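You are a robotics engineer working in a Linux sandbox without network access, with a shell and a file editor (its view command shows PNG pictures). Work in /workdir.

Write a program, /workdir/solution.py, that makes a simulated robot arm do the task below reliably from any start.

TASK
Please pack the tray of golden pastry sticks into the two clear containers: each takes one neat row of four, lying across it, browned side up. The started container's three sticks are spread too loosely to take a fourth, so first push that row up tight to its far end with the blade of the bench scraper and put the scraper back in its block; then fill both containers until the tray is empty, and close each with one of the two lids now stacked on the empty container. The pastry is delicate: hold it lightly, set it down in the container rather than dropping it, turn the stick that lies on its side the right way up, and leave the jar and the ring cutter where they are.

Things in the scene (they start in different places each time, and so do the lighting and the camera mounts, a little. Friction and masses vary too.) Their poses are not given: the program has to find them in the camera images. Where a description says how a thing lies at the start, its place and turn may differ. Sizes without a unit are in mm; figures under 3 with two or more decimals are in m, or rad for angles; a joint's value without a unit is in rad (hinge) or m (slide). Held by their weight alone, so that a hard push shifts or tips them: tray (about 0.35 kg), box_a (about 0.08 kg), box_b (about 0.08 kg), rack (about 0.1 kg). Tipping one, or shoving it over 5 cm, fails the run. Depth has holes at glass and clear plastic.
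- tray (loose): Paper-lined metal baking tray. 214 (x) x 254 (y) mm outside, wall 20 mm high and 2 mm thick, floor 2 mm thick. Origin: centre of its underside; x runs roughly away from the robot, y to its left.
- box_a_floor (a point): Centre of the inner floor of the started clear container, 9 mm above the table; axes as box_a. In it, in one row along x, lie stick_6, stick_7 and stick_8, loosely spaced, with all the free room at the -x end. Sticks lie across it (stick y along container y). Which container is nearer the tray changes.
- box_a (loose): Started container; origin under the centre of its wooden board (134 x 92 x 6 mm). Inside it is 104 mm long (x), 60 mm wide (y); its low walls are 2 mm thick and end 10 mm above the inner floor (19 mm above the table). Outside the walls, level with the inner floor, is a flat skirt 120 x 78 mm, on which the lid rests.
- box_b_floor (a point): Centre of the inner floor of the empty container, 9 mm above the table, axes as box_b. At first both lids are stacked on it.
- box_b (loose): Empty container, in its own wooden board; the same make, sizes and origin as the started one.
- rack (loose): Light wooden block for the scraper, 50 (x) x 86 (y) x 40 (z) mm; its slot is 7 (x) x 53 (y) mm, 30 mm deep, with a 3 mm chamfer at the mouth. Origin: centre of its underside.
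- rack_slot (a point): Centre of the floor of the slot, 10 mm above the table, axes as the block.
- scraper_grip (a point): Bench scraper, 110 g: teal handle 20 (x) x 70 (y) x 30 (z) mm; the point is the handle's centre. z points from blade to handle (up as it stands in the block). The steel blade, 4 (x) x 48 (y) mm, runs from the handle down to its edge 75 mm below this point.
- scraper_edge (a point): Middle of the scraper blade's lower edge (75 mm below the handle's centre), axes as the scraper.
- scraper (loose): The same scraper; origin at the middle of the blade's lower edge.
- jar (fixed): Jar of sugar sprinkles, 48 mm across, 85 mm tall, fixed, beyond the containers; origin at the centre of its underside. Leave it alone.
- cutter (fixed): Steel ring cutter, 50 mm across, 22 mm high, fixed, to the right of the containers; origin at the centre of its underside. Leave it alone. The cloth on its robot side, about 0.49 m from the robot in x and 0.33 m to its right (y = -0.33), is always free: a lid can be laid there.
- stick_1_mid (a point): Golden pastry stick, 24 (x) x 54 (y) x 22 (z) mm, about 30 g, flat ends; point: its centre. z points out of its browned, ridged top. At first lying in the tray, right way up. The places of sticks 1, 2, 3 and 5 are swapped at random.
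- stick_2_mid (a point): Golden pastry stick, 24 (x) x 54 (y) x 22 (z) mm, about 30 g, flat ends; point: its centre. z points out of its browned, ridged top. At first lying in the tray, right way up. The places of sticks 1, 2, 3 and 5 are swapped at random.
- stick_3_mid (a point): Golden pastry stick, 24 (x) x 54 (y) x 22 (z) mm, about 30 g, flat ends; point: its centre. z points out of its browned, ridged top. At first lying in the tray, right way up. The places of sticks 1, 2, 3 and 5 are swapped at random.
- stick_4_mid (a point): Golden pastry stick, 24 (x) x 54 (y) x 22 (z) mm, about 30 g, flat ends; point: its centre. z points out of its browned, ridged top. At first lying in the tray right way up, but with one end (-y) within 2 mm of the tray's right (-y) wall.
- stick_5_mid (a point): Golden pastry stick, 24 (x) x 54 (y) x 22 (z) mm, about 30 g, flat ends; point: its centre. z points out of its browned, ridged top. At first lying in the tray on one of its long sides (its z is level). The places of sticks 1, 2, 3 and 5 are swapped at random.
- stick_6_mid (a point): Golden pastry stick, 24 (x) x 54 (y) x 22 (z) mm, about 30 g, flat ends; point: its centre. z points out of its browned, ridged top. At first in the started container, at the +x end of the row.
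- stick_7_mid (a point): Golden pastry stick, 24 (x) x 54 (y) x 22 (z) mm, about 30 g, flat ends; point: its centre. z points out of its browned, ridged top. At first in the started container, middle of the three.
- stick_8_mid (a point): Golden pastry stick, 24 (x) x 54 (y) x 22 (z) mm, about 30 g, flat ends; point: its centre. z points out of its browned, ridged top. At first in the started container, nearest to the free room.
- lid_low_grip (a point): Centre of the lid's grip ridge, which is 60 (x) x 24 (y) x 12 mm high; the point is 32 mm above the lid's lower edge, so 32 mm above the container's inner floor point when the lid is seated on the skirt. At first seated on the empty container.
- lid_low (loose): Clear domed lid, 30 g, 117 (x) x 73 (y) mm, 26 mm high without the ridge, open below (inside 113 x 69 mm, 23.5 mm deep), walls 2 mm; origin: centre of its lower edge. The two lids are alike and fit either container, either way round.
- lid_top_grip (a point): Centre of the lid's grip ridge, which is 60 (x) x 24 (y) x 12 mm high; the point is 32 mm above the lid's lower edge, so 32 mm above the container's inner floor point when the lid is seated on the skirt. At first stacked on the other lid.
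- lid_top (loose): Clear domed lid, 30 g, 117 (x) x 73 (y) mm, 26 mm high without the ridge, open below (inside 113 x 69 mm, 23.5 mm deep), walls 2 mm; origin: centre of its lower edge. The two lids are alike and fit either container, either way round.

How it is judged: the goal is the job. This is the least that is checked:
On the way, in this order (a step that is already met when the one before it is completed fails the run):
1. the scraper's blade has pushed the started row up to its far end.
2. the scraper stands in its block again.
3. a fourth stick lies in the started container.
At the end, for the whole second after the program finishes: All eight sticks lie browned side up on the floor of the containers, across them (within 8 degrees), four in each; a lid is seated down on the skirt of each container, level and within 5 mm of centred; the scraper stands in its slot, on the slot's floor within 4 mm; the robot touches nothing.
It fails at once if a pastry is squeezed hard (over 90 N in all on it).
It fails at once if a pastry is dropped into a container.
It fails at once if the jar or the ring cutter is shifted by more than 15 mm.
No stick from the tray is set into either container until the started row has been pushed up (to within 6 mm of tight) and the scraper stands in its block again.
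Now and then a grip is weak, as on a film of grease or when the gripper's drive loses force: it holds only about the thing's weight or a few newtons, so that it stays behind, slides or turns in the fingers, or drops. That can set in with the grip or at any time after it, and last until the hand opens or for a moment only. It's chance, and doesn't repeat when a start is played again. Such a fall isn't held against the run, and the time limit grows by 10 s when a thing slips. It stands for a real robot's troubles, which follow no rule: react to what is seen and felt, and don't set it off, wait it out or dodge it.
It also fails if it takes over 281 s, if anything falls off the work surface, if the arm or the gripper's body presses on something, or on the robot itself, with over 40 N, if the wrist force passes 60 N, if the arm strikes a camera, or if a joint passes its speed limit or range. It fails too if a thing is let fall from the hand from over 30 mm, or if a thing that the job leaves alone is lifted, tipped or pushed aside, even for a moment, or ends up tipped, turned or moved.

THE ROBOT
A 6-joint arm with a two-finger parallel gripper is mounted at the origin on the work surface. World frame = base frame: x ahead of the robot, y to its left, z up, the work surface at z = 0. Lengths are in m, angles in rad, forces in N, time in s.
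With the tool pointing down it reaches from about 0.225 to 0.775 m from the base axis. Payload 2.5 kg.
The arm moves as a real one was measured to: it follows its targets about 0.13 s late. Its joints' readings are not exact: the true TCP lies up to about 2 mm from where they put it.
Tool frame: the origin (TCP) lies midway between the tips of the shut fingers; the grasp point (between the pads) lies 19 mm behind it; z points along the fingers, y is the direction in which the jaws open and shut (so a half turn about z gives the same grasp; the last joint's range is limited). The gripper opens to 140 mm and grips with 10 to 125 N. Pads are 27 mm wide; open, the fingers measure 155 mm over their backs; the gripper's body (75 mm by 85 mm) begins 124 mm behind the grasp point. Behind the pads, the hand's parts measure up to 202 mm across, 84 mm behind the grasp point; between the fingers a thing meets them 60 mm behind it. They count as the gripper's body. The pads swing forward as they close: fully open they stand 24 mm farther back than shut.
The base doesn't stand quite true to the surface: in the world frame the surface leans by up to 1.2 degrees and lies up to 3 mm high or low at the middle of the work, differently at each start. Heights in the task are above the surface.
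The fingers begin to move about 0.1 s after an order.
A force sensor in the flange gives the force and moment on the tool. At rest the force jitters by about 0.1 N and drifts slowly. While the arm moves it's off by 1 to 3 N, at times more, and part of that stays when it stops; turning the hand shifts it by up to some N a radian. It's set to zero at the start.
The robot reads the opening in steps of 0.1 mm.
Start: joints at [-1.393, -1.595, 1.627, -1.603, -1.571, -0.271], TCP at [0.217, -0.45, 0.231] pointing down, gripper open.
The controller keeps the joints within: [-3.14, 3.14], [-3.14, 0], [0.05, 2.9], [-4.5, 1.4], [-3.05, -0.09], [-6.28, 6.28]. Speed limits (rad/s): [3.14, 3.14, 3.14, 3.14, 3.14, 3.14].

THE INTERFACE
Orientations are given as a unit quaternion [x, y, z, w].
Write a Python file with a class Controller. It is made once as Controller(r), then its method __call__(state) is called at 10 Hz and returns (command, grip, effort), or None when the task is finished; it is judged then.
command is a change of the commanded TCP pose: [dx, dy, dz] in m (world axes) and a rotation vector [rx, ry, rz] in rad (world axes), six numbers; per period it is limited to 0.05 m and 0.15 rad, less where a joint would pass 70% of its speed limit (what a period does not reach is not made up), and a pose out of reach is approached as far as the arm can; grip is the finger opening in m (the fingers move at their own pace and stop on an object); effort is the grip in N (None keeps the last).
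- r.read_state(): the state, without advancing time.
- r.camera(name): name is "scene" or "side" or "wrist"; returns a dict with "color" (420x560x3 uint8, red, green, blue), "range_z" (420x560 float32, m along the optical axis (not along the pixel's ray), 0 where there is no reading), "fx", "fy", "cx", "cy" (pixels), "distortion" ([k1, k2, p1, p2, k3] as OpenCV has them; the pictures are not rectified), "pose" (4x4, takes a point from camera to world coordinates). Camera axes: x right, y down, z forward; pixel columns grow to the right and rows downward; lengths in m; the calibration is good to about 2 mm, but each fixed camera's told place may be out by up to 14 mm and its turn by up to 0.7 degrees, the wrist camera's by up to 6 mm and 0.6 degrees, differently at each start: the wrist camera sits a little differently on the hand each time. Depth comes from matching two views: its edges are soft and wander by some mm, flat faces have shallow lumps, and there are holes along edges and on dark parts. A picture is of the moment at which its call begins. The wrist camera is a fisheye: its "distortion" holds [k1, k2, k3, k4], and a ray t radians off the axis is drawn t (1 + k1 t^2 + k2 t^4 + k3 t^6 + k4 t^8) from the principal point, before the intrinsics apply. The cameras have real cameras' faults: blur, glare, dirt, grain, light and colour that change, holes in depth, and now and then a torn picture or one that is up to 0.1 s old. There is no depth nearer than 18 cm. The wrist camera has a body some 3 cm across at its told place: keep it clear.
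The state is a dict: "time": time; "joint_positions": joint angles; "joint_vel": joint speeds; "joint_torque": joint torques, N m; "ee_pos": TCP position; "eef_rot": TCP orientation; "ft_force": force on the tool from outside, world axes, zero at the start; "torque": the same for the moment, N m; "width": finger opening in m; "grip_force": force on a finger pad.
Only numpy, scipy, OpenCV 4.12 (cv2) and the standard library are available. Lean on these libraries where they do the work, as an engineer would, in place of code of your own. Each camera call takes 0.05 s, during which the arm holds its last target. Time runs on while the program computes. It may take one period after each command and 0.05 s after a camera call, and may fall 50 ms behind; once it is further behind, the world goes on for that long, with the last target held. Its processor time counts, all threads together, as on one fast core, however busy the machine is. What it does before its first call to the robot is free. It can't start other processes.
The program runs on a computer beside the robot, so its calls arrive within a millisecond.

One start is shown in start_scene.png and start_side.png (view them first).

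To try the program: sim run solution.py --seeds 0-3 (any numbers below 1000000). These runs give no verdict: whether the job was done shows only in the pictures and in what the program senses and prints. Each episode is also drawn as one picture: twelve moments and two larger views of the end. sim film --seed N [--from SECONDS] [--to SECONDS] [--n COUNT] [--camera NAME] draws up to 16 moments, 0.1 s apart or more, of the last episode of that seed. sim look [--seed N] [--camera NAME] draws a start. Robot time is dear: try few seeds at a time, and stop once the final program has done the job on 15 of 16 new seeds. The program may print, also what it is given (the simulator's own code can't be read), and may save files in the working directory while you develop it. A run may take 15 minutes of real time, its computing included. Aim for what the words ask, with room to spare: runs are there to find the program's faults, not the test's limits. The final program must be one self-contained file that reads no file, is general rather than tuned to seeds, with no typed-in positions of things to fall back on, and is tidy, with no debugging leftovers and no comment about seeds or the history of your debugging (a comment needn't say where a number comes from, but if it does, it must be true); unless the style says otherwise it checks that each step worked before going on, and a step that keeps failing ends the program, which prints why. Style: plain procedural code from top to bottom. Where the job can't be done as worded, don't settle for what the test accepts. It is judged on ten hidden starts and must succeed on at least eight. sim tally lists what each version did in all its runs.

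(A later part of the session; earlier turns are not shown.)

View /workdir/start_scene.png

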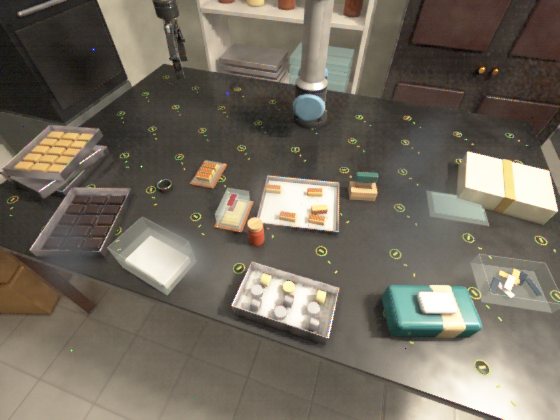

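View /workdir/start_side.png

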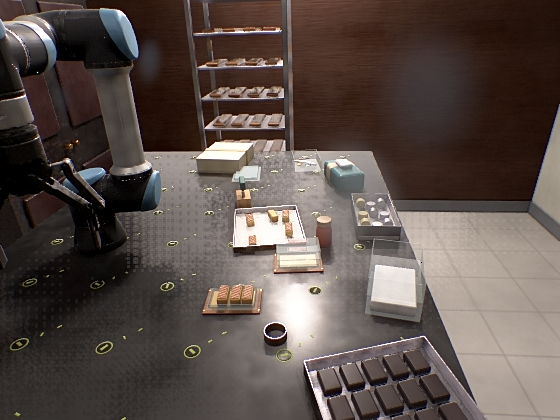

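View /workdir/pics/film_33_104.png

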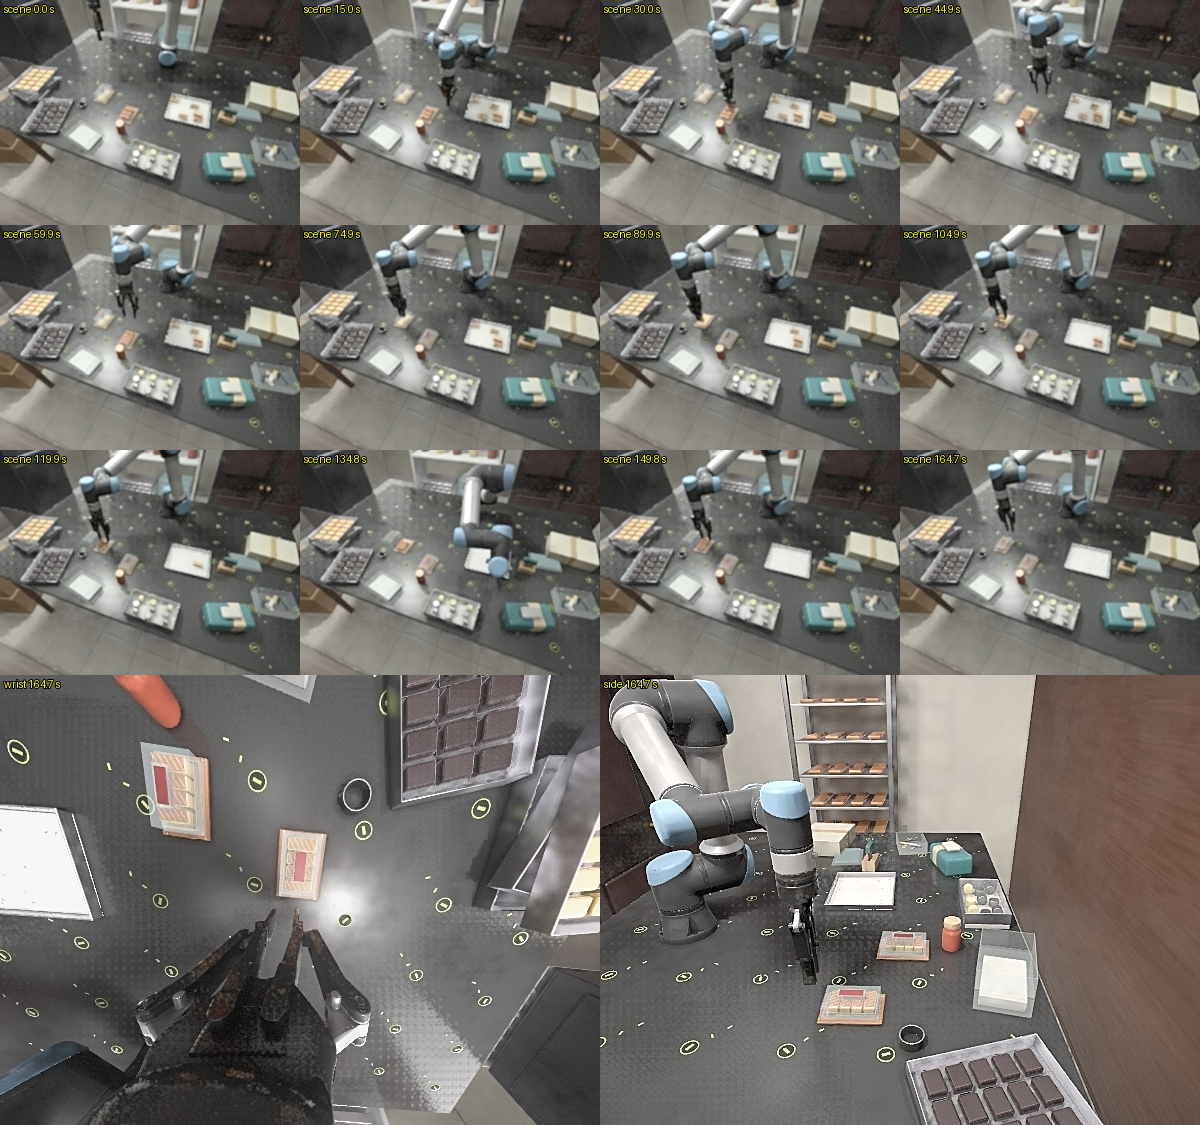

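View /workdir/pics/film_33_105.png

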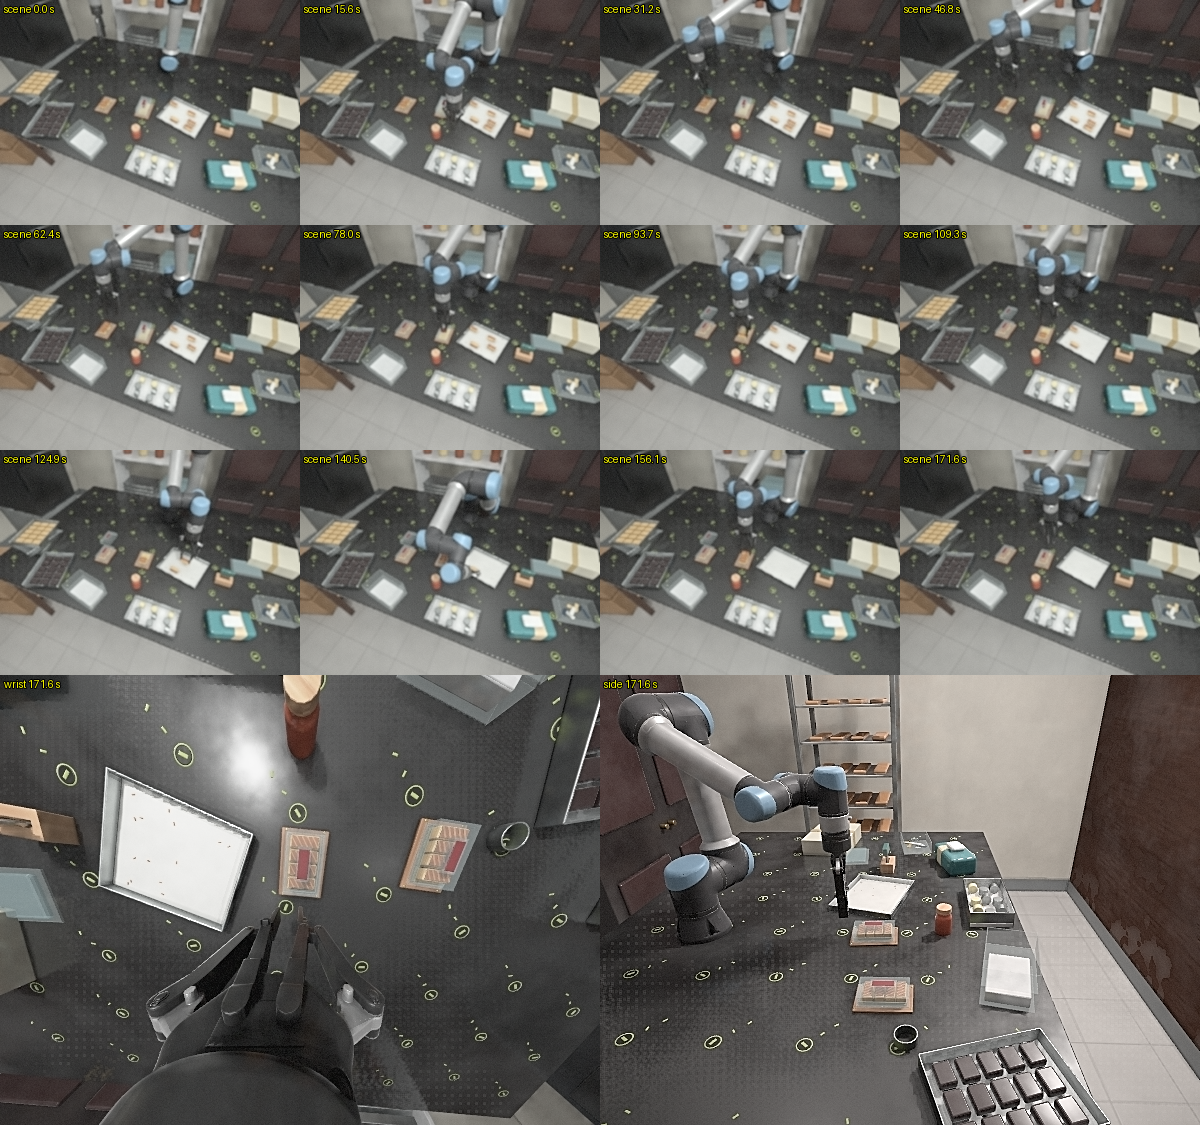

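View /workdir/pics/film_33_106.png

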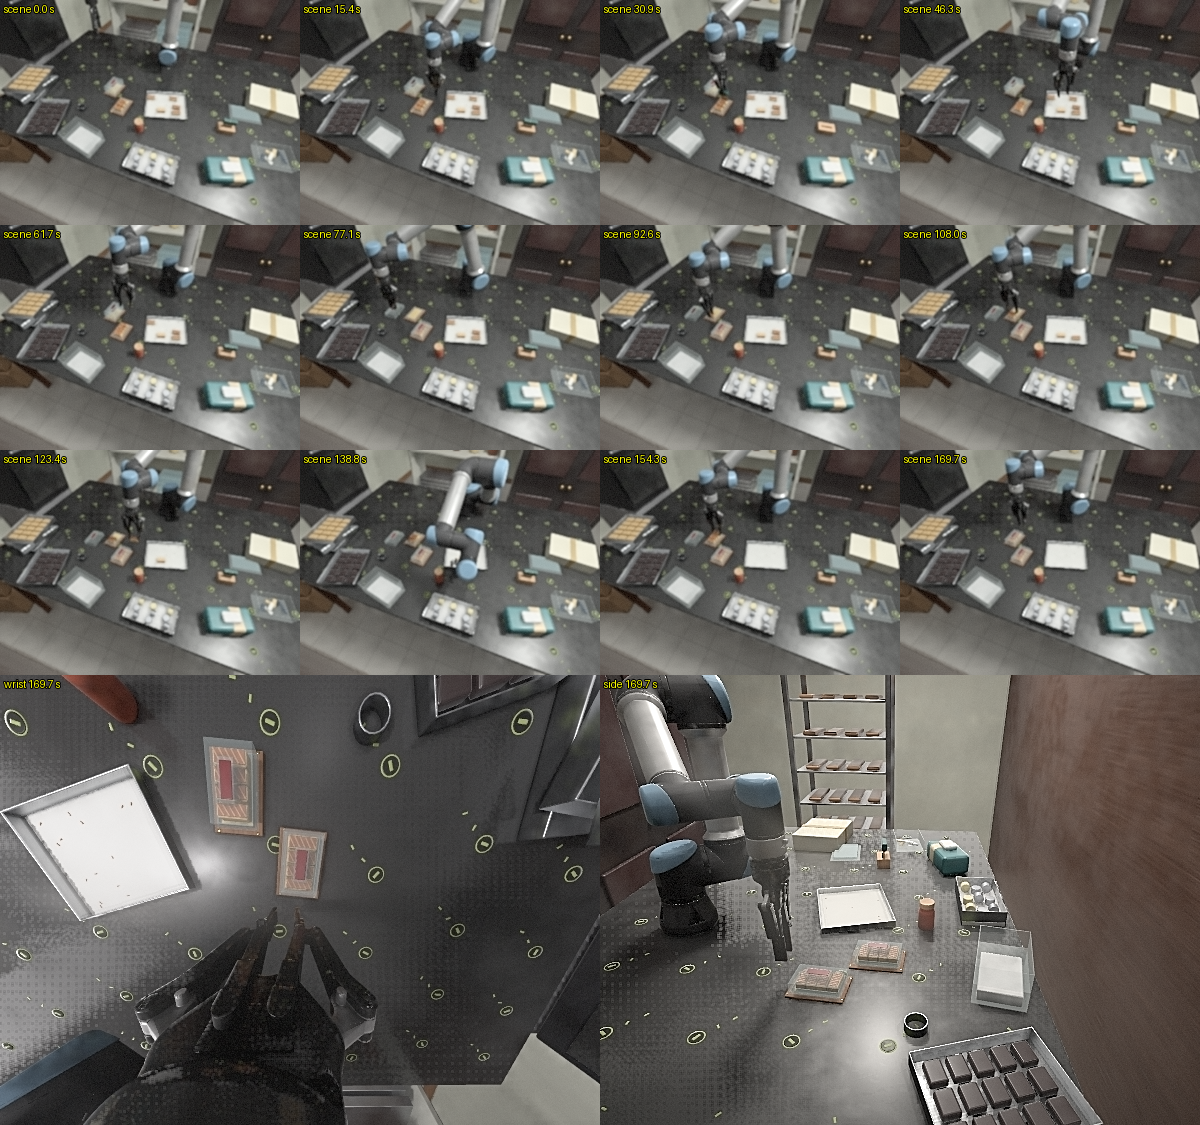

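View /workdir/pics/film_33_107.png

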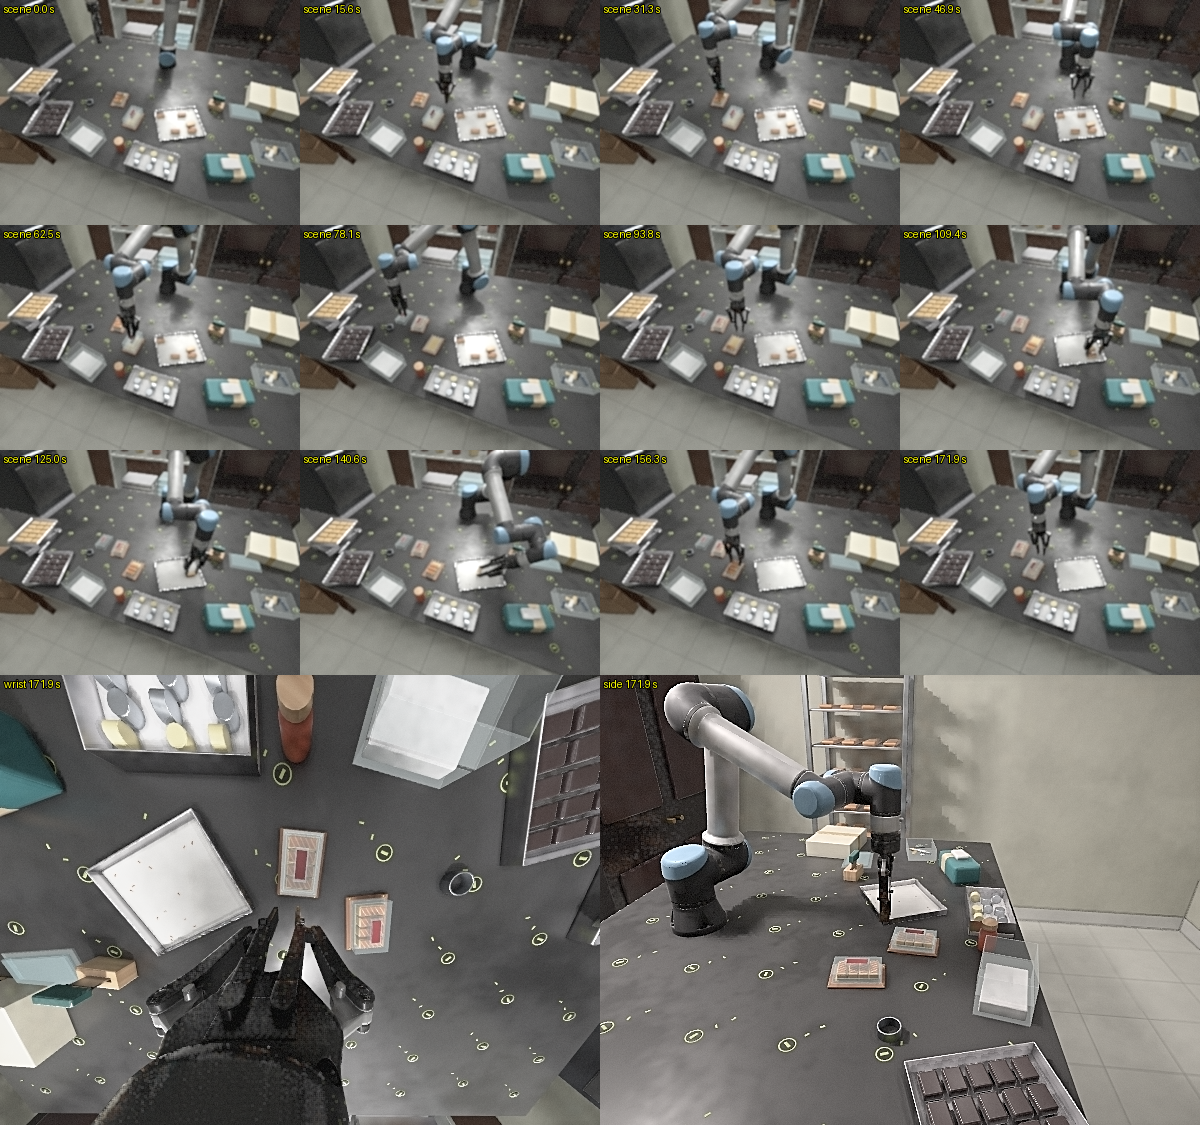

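```bash
cd /workdir && sim run solution.py --seeds 108-111 2>&1 | tail -60; sim tally | tail -1
```

```text
seed 108: ran (176.62 s, 6.22 s of it while the program computed)
  peaks (forces smoothed over 0.04 s; joint_speed as a share of its limit): {'wrist_N': 22.77, 'joint_speed': 0.41}
  printed:
    51 s, packing a stick: it slipped out of the fingers
    Both containers are packed and closed after 175 s.
seed 109: ran (173.45 s, 5.45 s of it while the program computed)
  peaks (forces smoothed over 0.04 s; joint_speed as a share of its limit): {'wrist_N': 14.96, 'joint_speed': 0.41}
  printed:
    Both containers are packed and closed after 172 s.
seed 110: ran (171.9 s, 4.8 s of it while the program computed)
  peaks (forces smoothed over 0.04 s; joint_speed as a share of its limit): {'wrist_N': 16.32, 'joint_speed': 0.47}
  printed:
    75 s, taking the second lid off: it slipped out of the fingers
    146 s, packing a stick: it slipped out of the fingers
    Both containers are packed and closed after 170 s.
seed 111: ran (179.96 s, 4.86 s of it while the program computed)
  peaks (forces smoothed over 0.04 s; joint_speed as a share of its limit): {'wrist_N': 23.05, 'joint_speed': 0.52}
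  printed:
    153 s, packing a stick: it slipped out of the fingers
    Both containers are packed and closed after 179 s.
seed 108 drawn, picture: /workdir/pics/film_37_108.png
seed 109 drawn, picture: /workdir/pics/film_37_109.png
seed 110 drawn, picture: /workdir/pics/film_37_110.png
seed 111 drawn, picture: /workdir/pics/film_37_111.png
4 run
version 9, solution.py as it stands: 12 runs, on seeds 100-111; peak wrist force 23 N, highest fall 0 mm, largest shift of a thing to be left alone 0 mm
```

View /workdir/pics/film_37_108.png

View /workdir/pics/film_37_109.png

View /workdir/pics/film_37_110.png

View /workdir/pics/film_37_111.png

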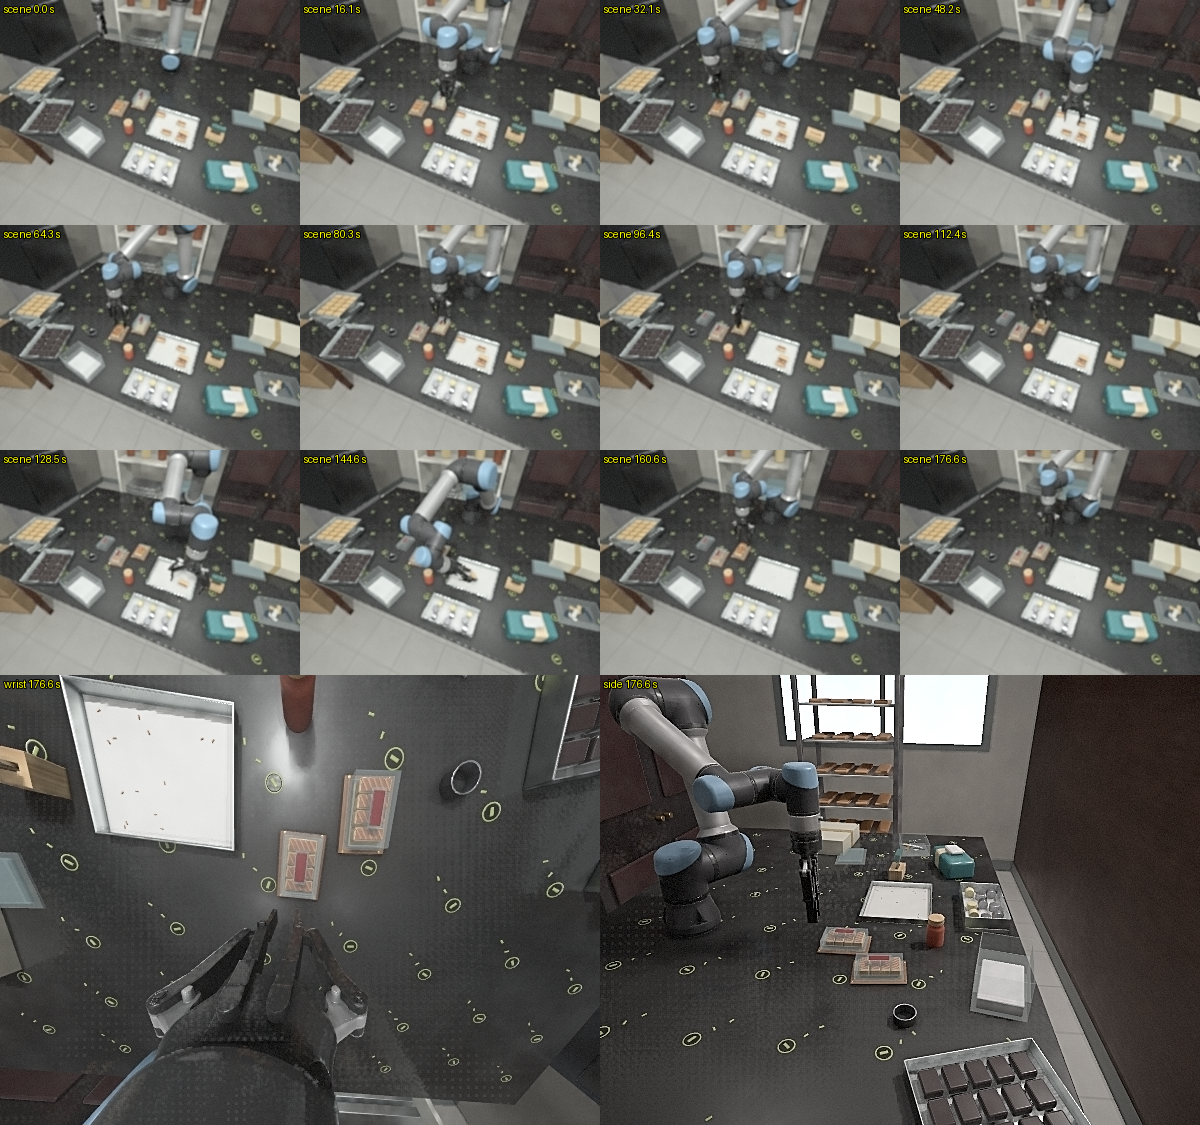

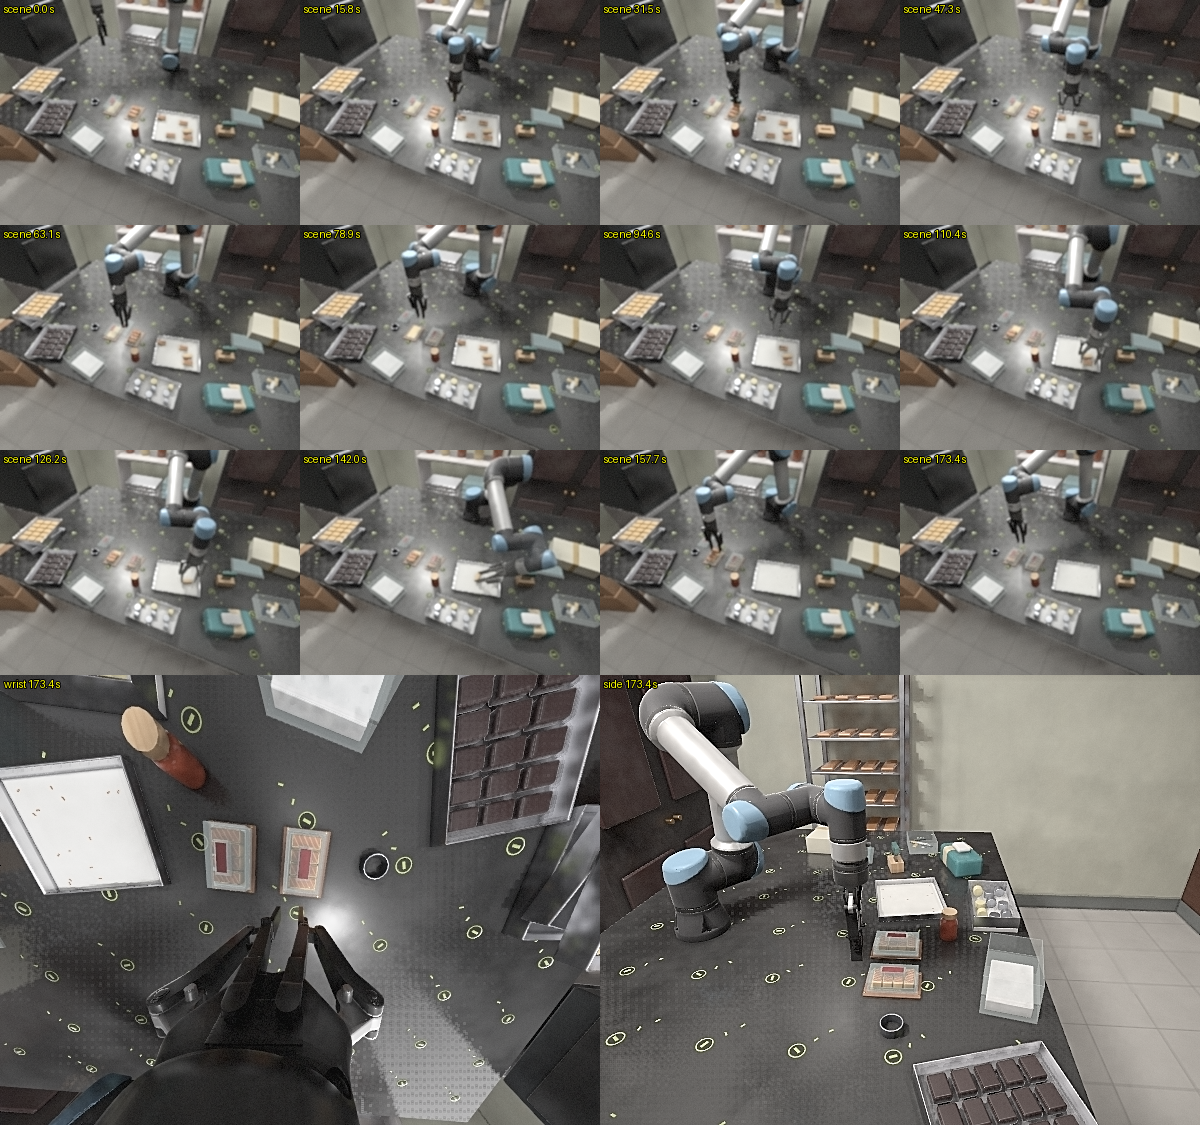

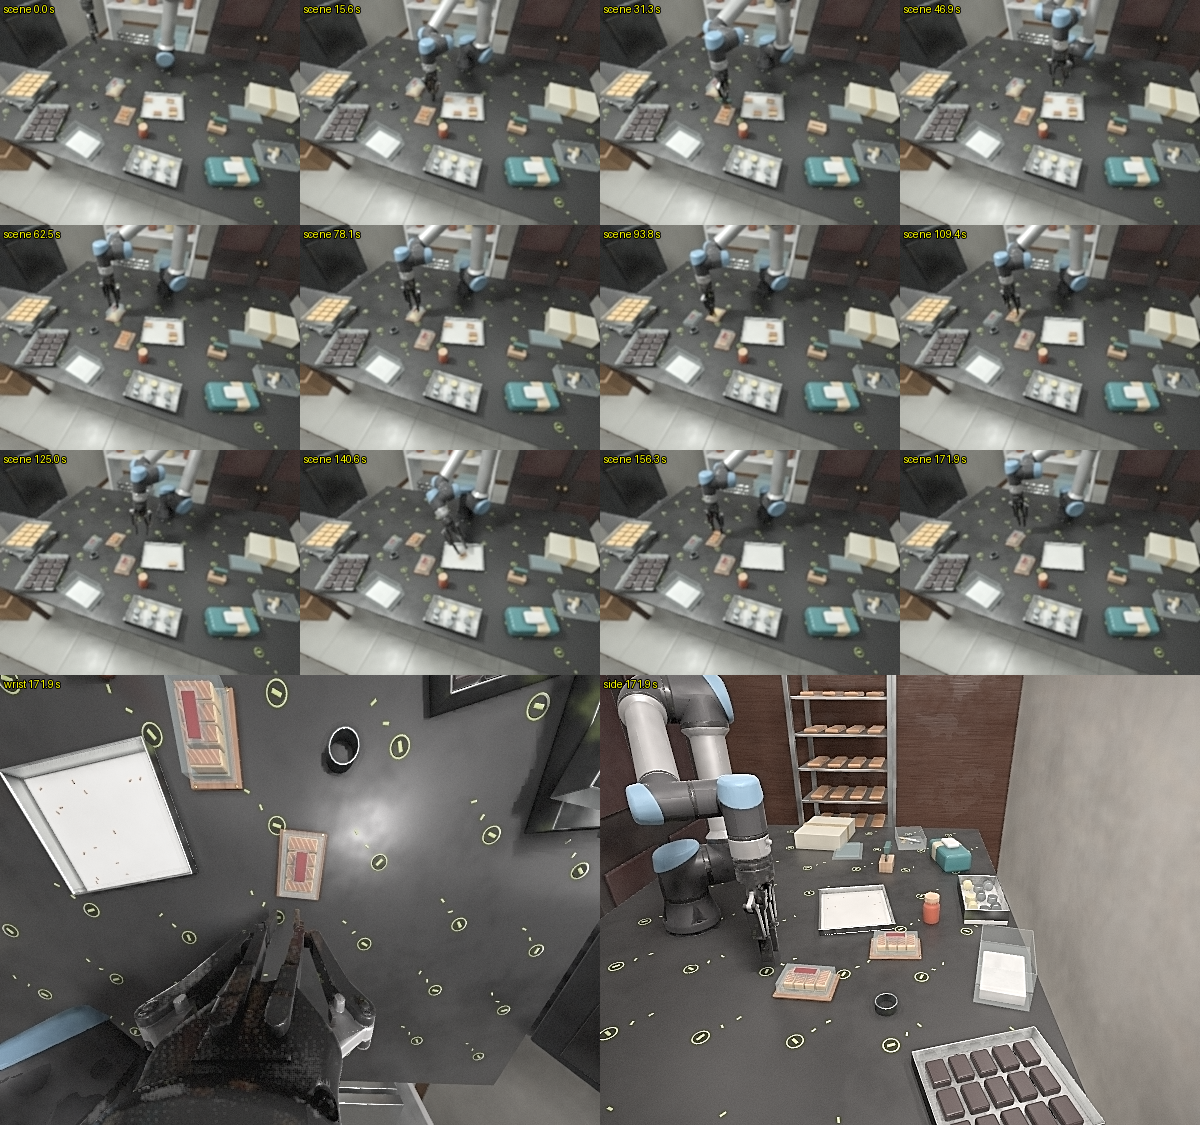

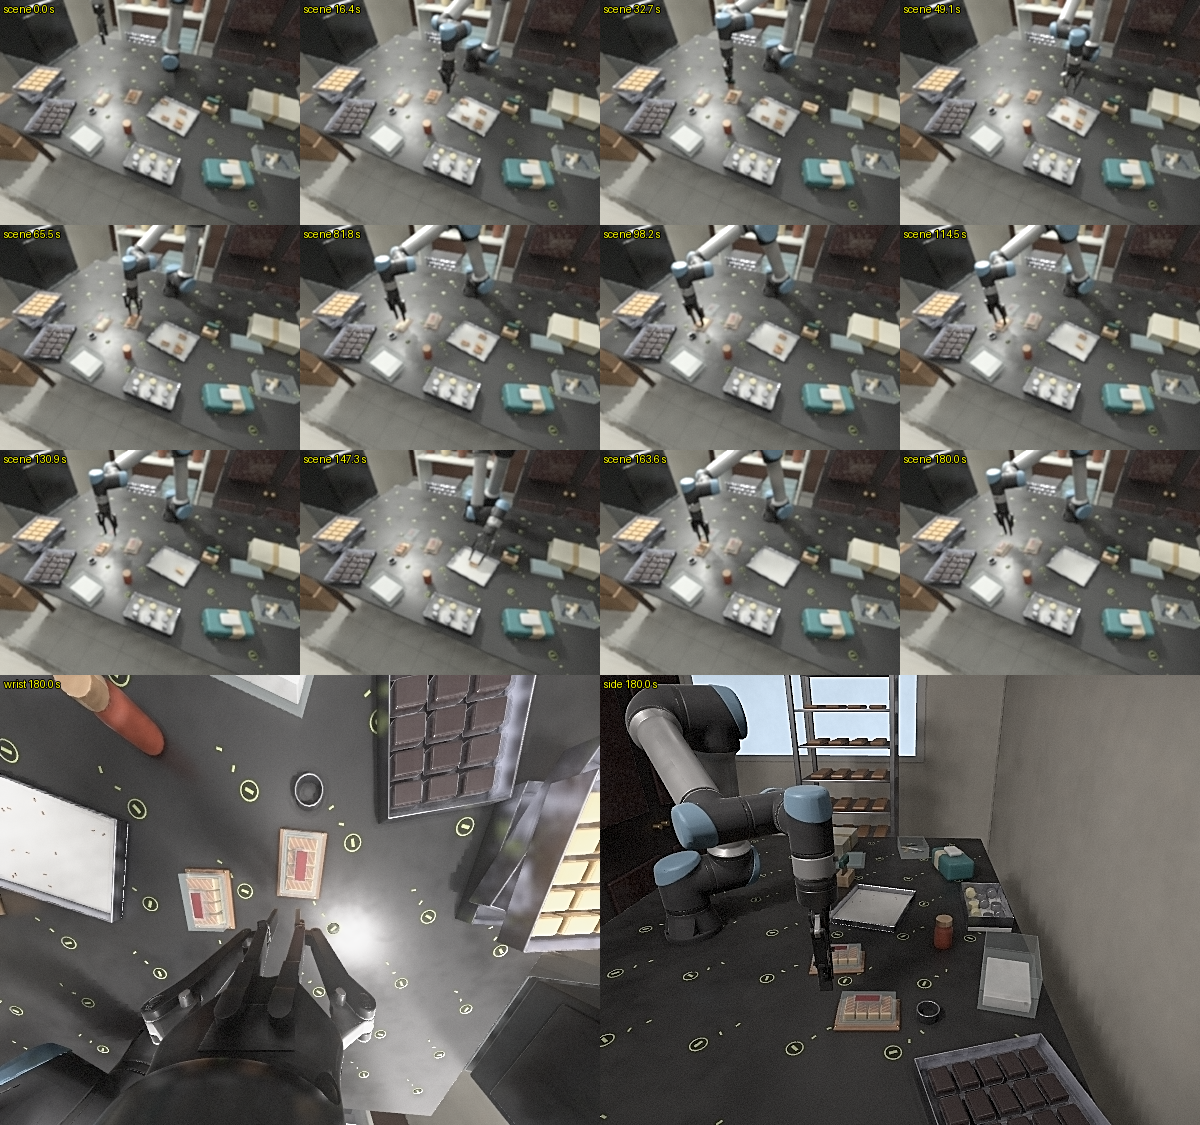

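```bash
cd /workdir && sim film --seed 110 --from 141 --to 149 --n 12 --camera wrist; sim run solution.py --seeds 112-115 2>&1 | tail -60; sim tally | tail -1
```

```text
picture: /workdir/pics/part_0_110.png
seed 112: ran (163.19 s, 4.49 s of it while the program computed)
  peaks (forces smoothed over 0.04 s; joint_speed as a share of its limit): {'wrist_N': 19.08, 'joint_speed': 0.52}
  printed:
    Both containers are packed and closed after 162 s.
seed 113: ran (186.9 s, 7.05 s of it while the program computed)
  peaks (forces smoothed over 0.04 s; joint_speed as a share of its limit): {'wrist_N': 11.31, 'joint_speed': 0.5}
  printed:
    143 s, packing a stick: it slipped out of the fingers
    Both containers are packed and closed after 185 s.
seed 114: ran (164.8 s, 4.65 s of it while the program computed)
  peaks (forces smoothed over 0.04 s; joint_speed as a share of its limit): {'wrist_N': 12.15, 'joint_speed': 0.4}
  printed:
    61 s, closing the started container: it slipped out of the fingers
    Both containers are packed and closed after 163 s.
seed 115: ran (169.88 s, 5.58 s of it while the program computed)
  peaks (forces smoothed over 0.04 s; joint_speed as a share of its limit): {'wrist_N': 11.84, 'joint_speed': 0.4}
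  printed:
    Both containers are packed and closed after 168 s.
seed 112 drawn, picture: /workdir/pics/film_41_112.png
seed 113 drawn, picture: /workdir/pics/film_41_113.png
seed 114 drawn, picture: /workdir/pics/film_41_114.png
seed 115 drawn, picture: /workdir/pics/film_41_115.png
4 run
version 9, solution.py as it stands: 16 runs, on seeds 100-115; peak wrist force 23 N, highest fall 0 mm, largest shift of a thing to be left alone 0 mm
```

View /workdir/pics/part_0_110.png

View /workdir/pics/film_41_112.png

View /workdir/pics/film_41_113.png

View /workdir/pics/film_41_114.png

View /workdir/pics/film_41_115.png

```bash
cd /workdir && tail -35 solution.py; grep -nE "open\(|seed|debug|import " solution.py; sim tally | tail -3
```

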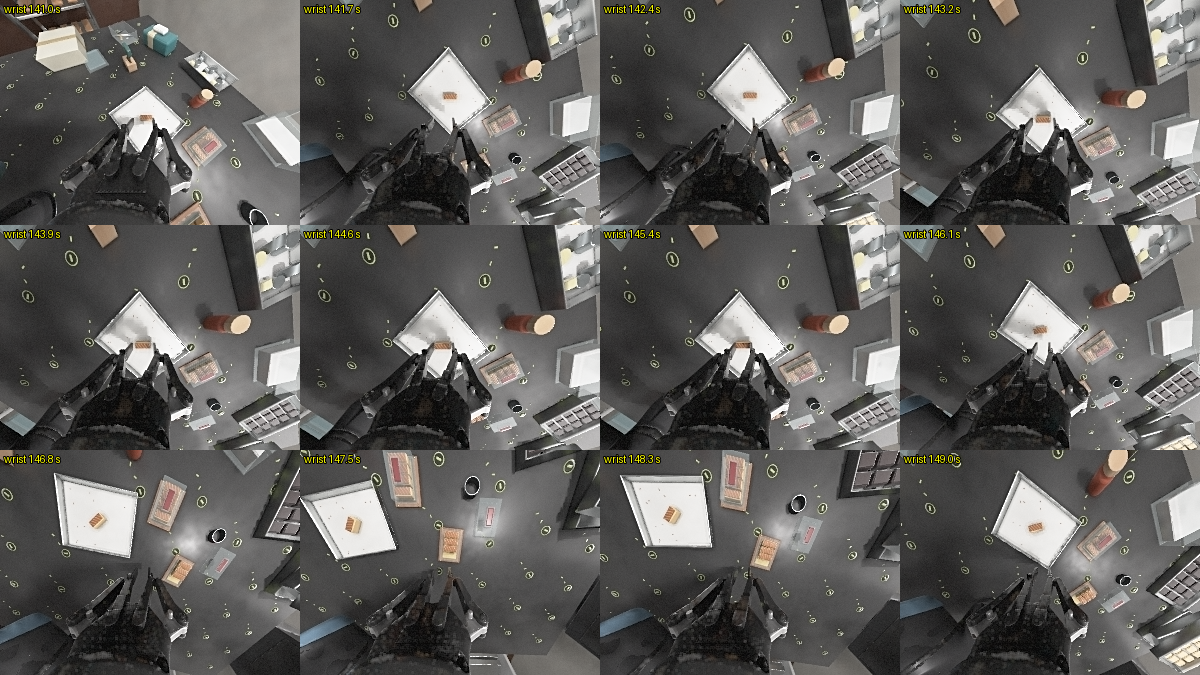

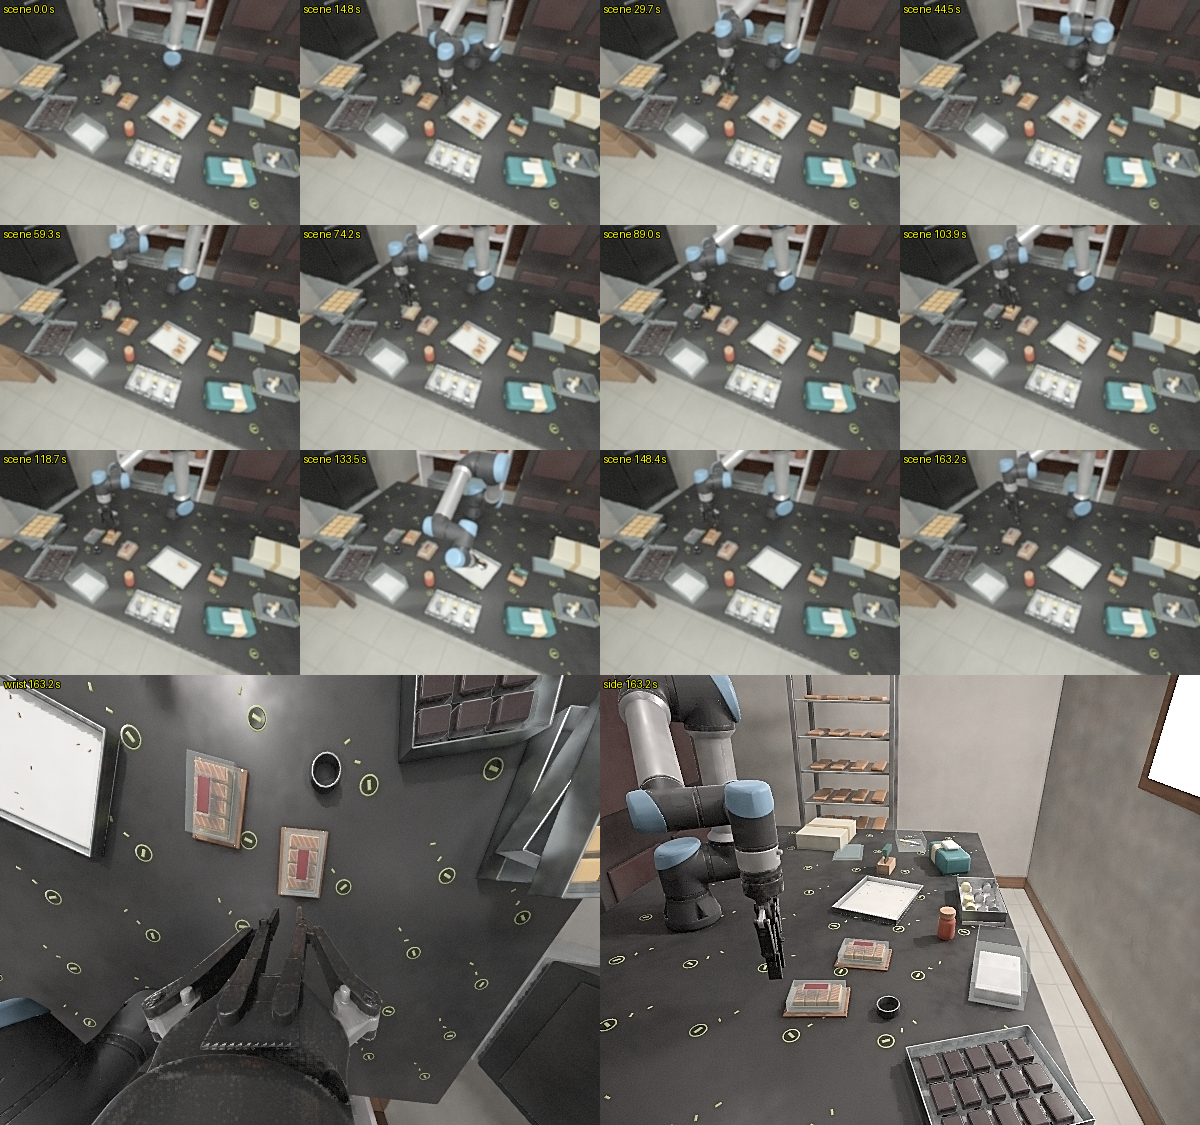

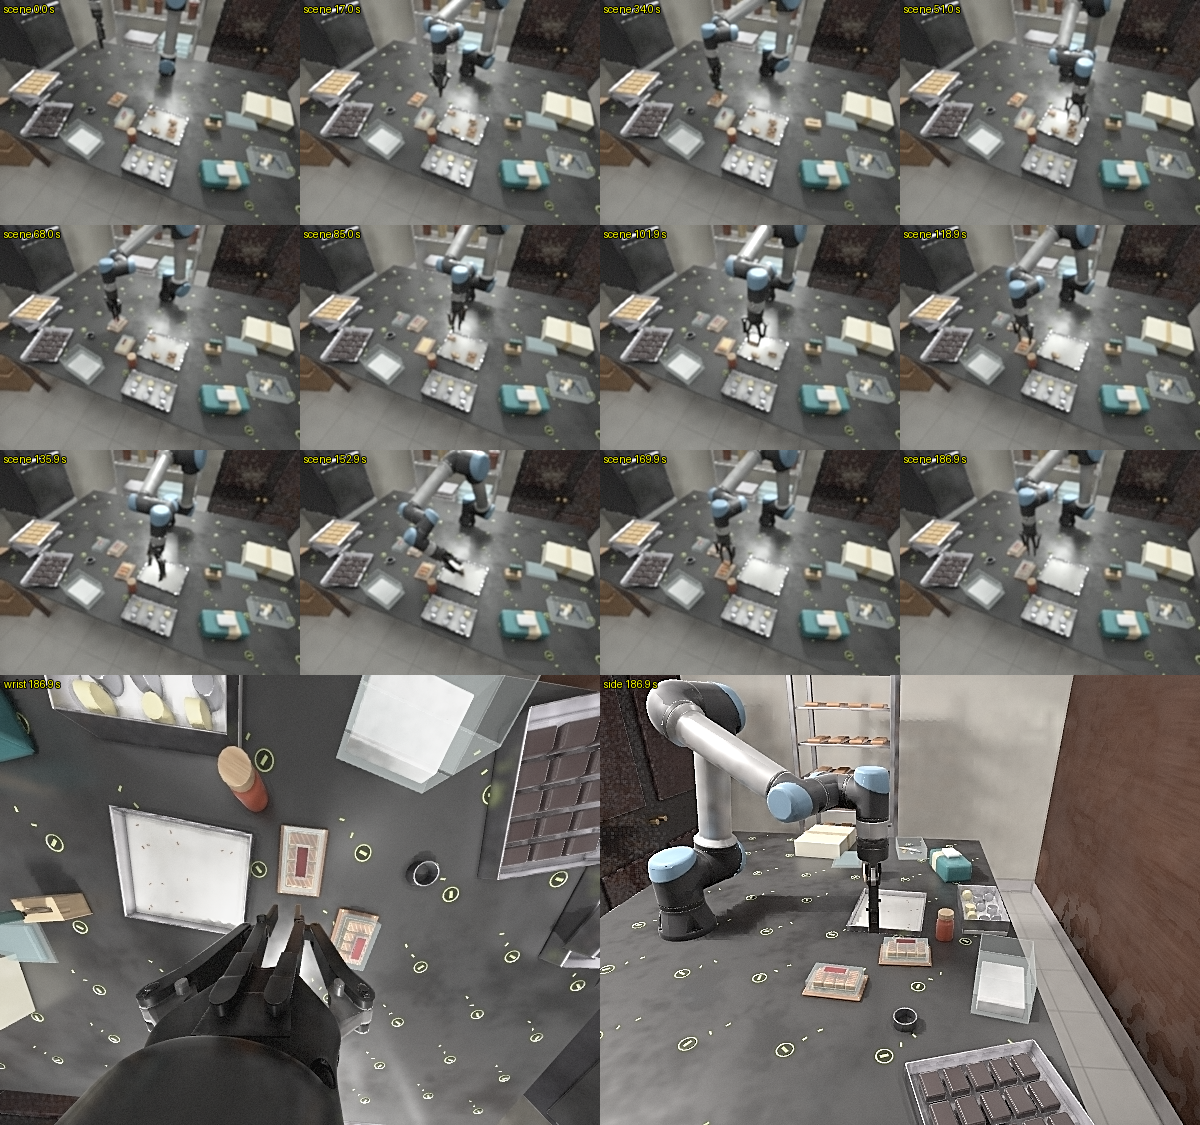

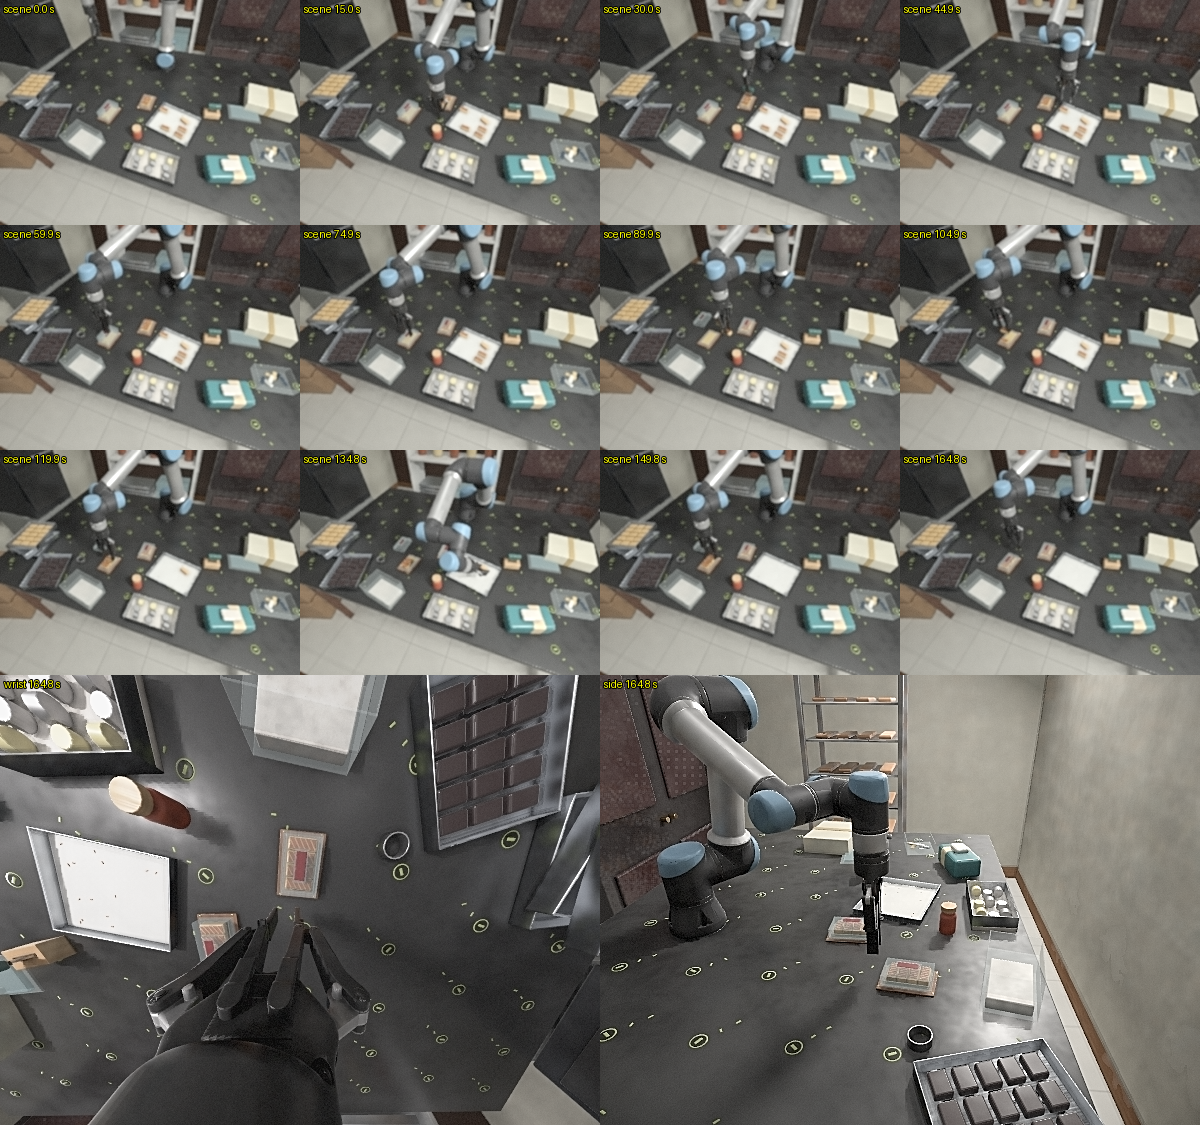

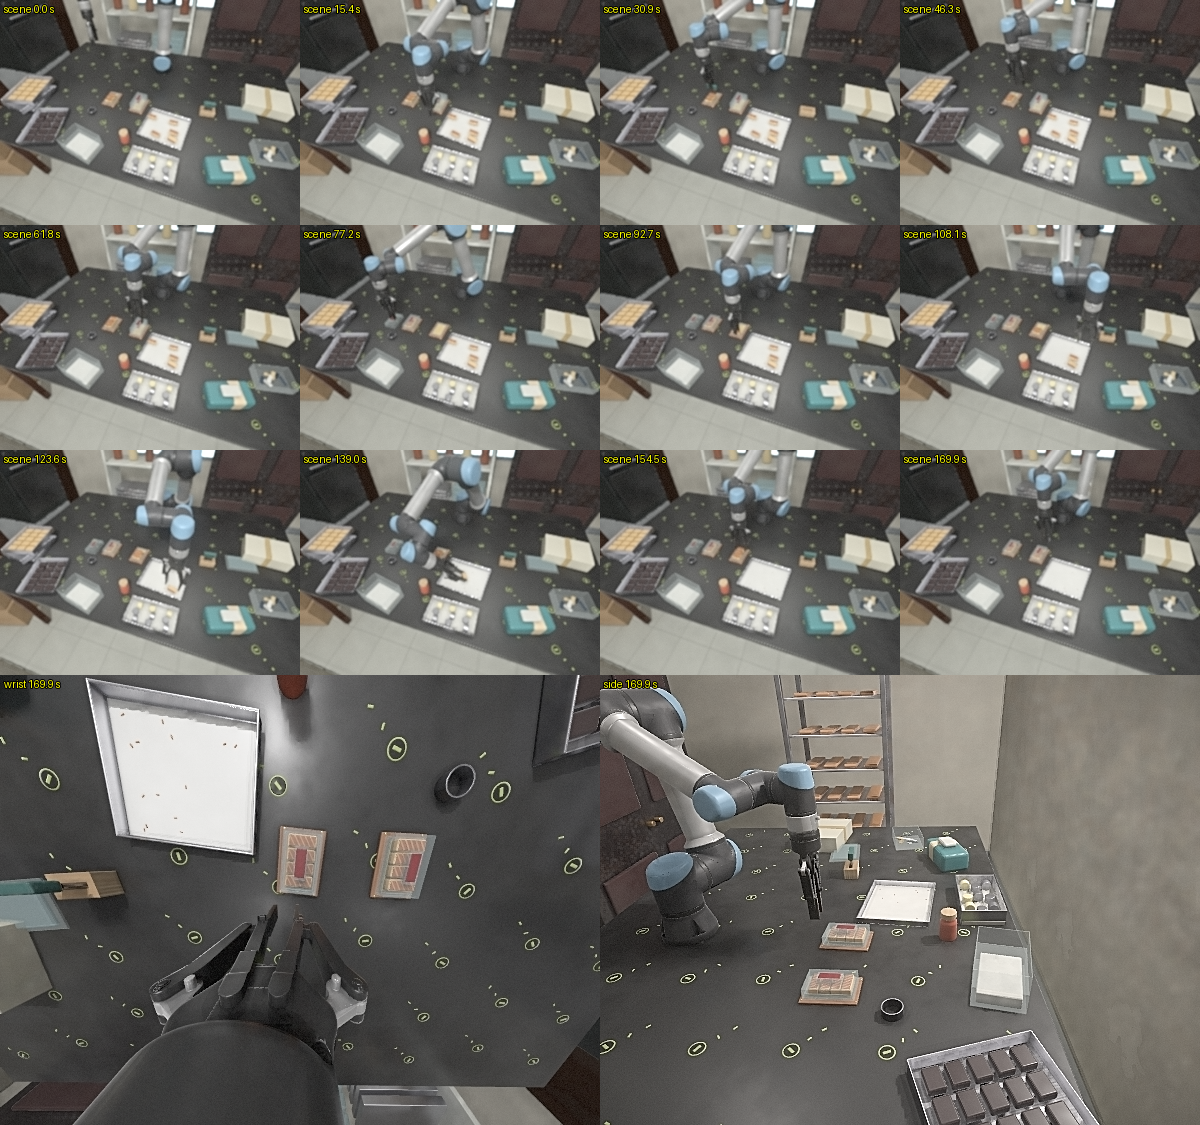

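```text
    if not seated(lid, box):
        raise Setback("the lid is not seated")


# ------------------------------------------------------------------ the job

def job(bot):
    try:
        yield from survey(bot)
        (started, empty), (top_lid, low_lid) = bot.boxes, bot.lids
        yield from persist(bot, "pushing the row up", tighten_row, started)
        yield from persist(bot, "putting the scraper back", stow_scraper)
        yield from fill(bot, started)
        yield from persist(bot, "closing the started container", cover, top_lid, started)
        yield from persist(bot, "taking the second lid off", lay_lid_aside, low_lid, empty)
        yield from fill(bot, empty)
        yield from persist(bot, "closing the second container", cover, low_lid, empty)
        print(f"Both containers are packed and closed after {bot.state['time']:.0f} s.")
    except (Setback, GiveUp) as reason:
        print(f"Stopped after {bot.state['time']:.0f} s: {reason}.")


class Controller:
    def __init__(self, r):
        state = r.read_state()
        tool = tool_matrix(state)
        self.bot = SimpleNamespace(
            robot=r, state=state, target=tool, width=state["width"], effort=STICK_GRIP,
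            hand=hand_pose(tool[:, 3], tool[2, 3], np.arctan2(tool[1, 0], tool[0, 0])), held=None, grip=None, loose=[],
            lens=None, table=np.eye(4), mount_fix=np.eye(4), depth_scale=1.0)
        self.commands = job(self.bot)

    def __call__(self, state):
        self.bot.state = state
        return next(self.commands, None)
10:from itertools import combinations, product
11:from types import SimpleNamespace
13:import cv2
14:import numpy as np
15:from numpy.linalg import inv, norm
16:from scipy.ndimage import gaussian_filter1d, uniform_filter1d
17:from scipy.optimize import least_squares
18:from scipy.spatial.transform import Rotation
version 7, dev/_run.py: 4 runs, on seeds 0-2,7; peak wrist force 53 N, highest fall 0 mm, largest shift of a thing to be left alone 0 mm
version 8, dev/_run.py: 3 runs, on seeds 1,30-31; peak wrist force 19 N, highest fall 1 mm, largest shift of a thing to be left alone 0 mm
version 9, solution.py as it stands: 16 runs, on seeds 100-115; peak wrist force 23 N, highest fall 0 mm, largest shift of a thing to be left alone 0 mm
```

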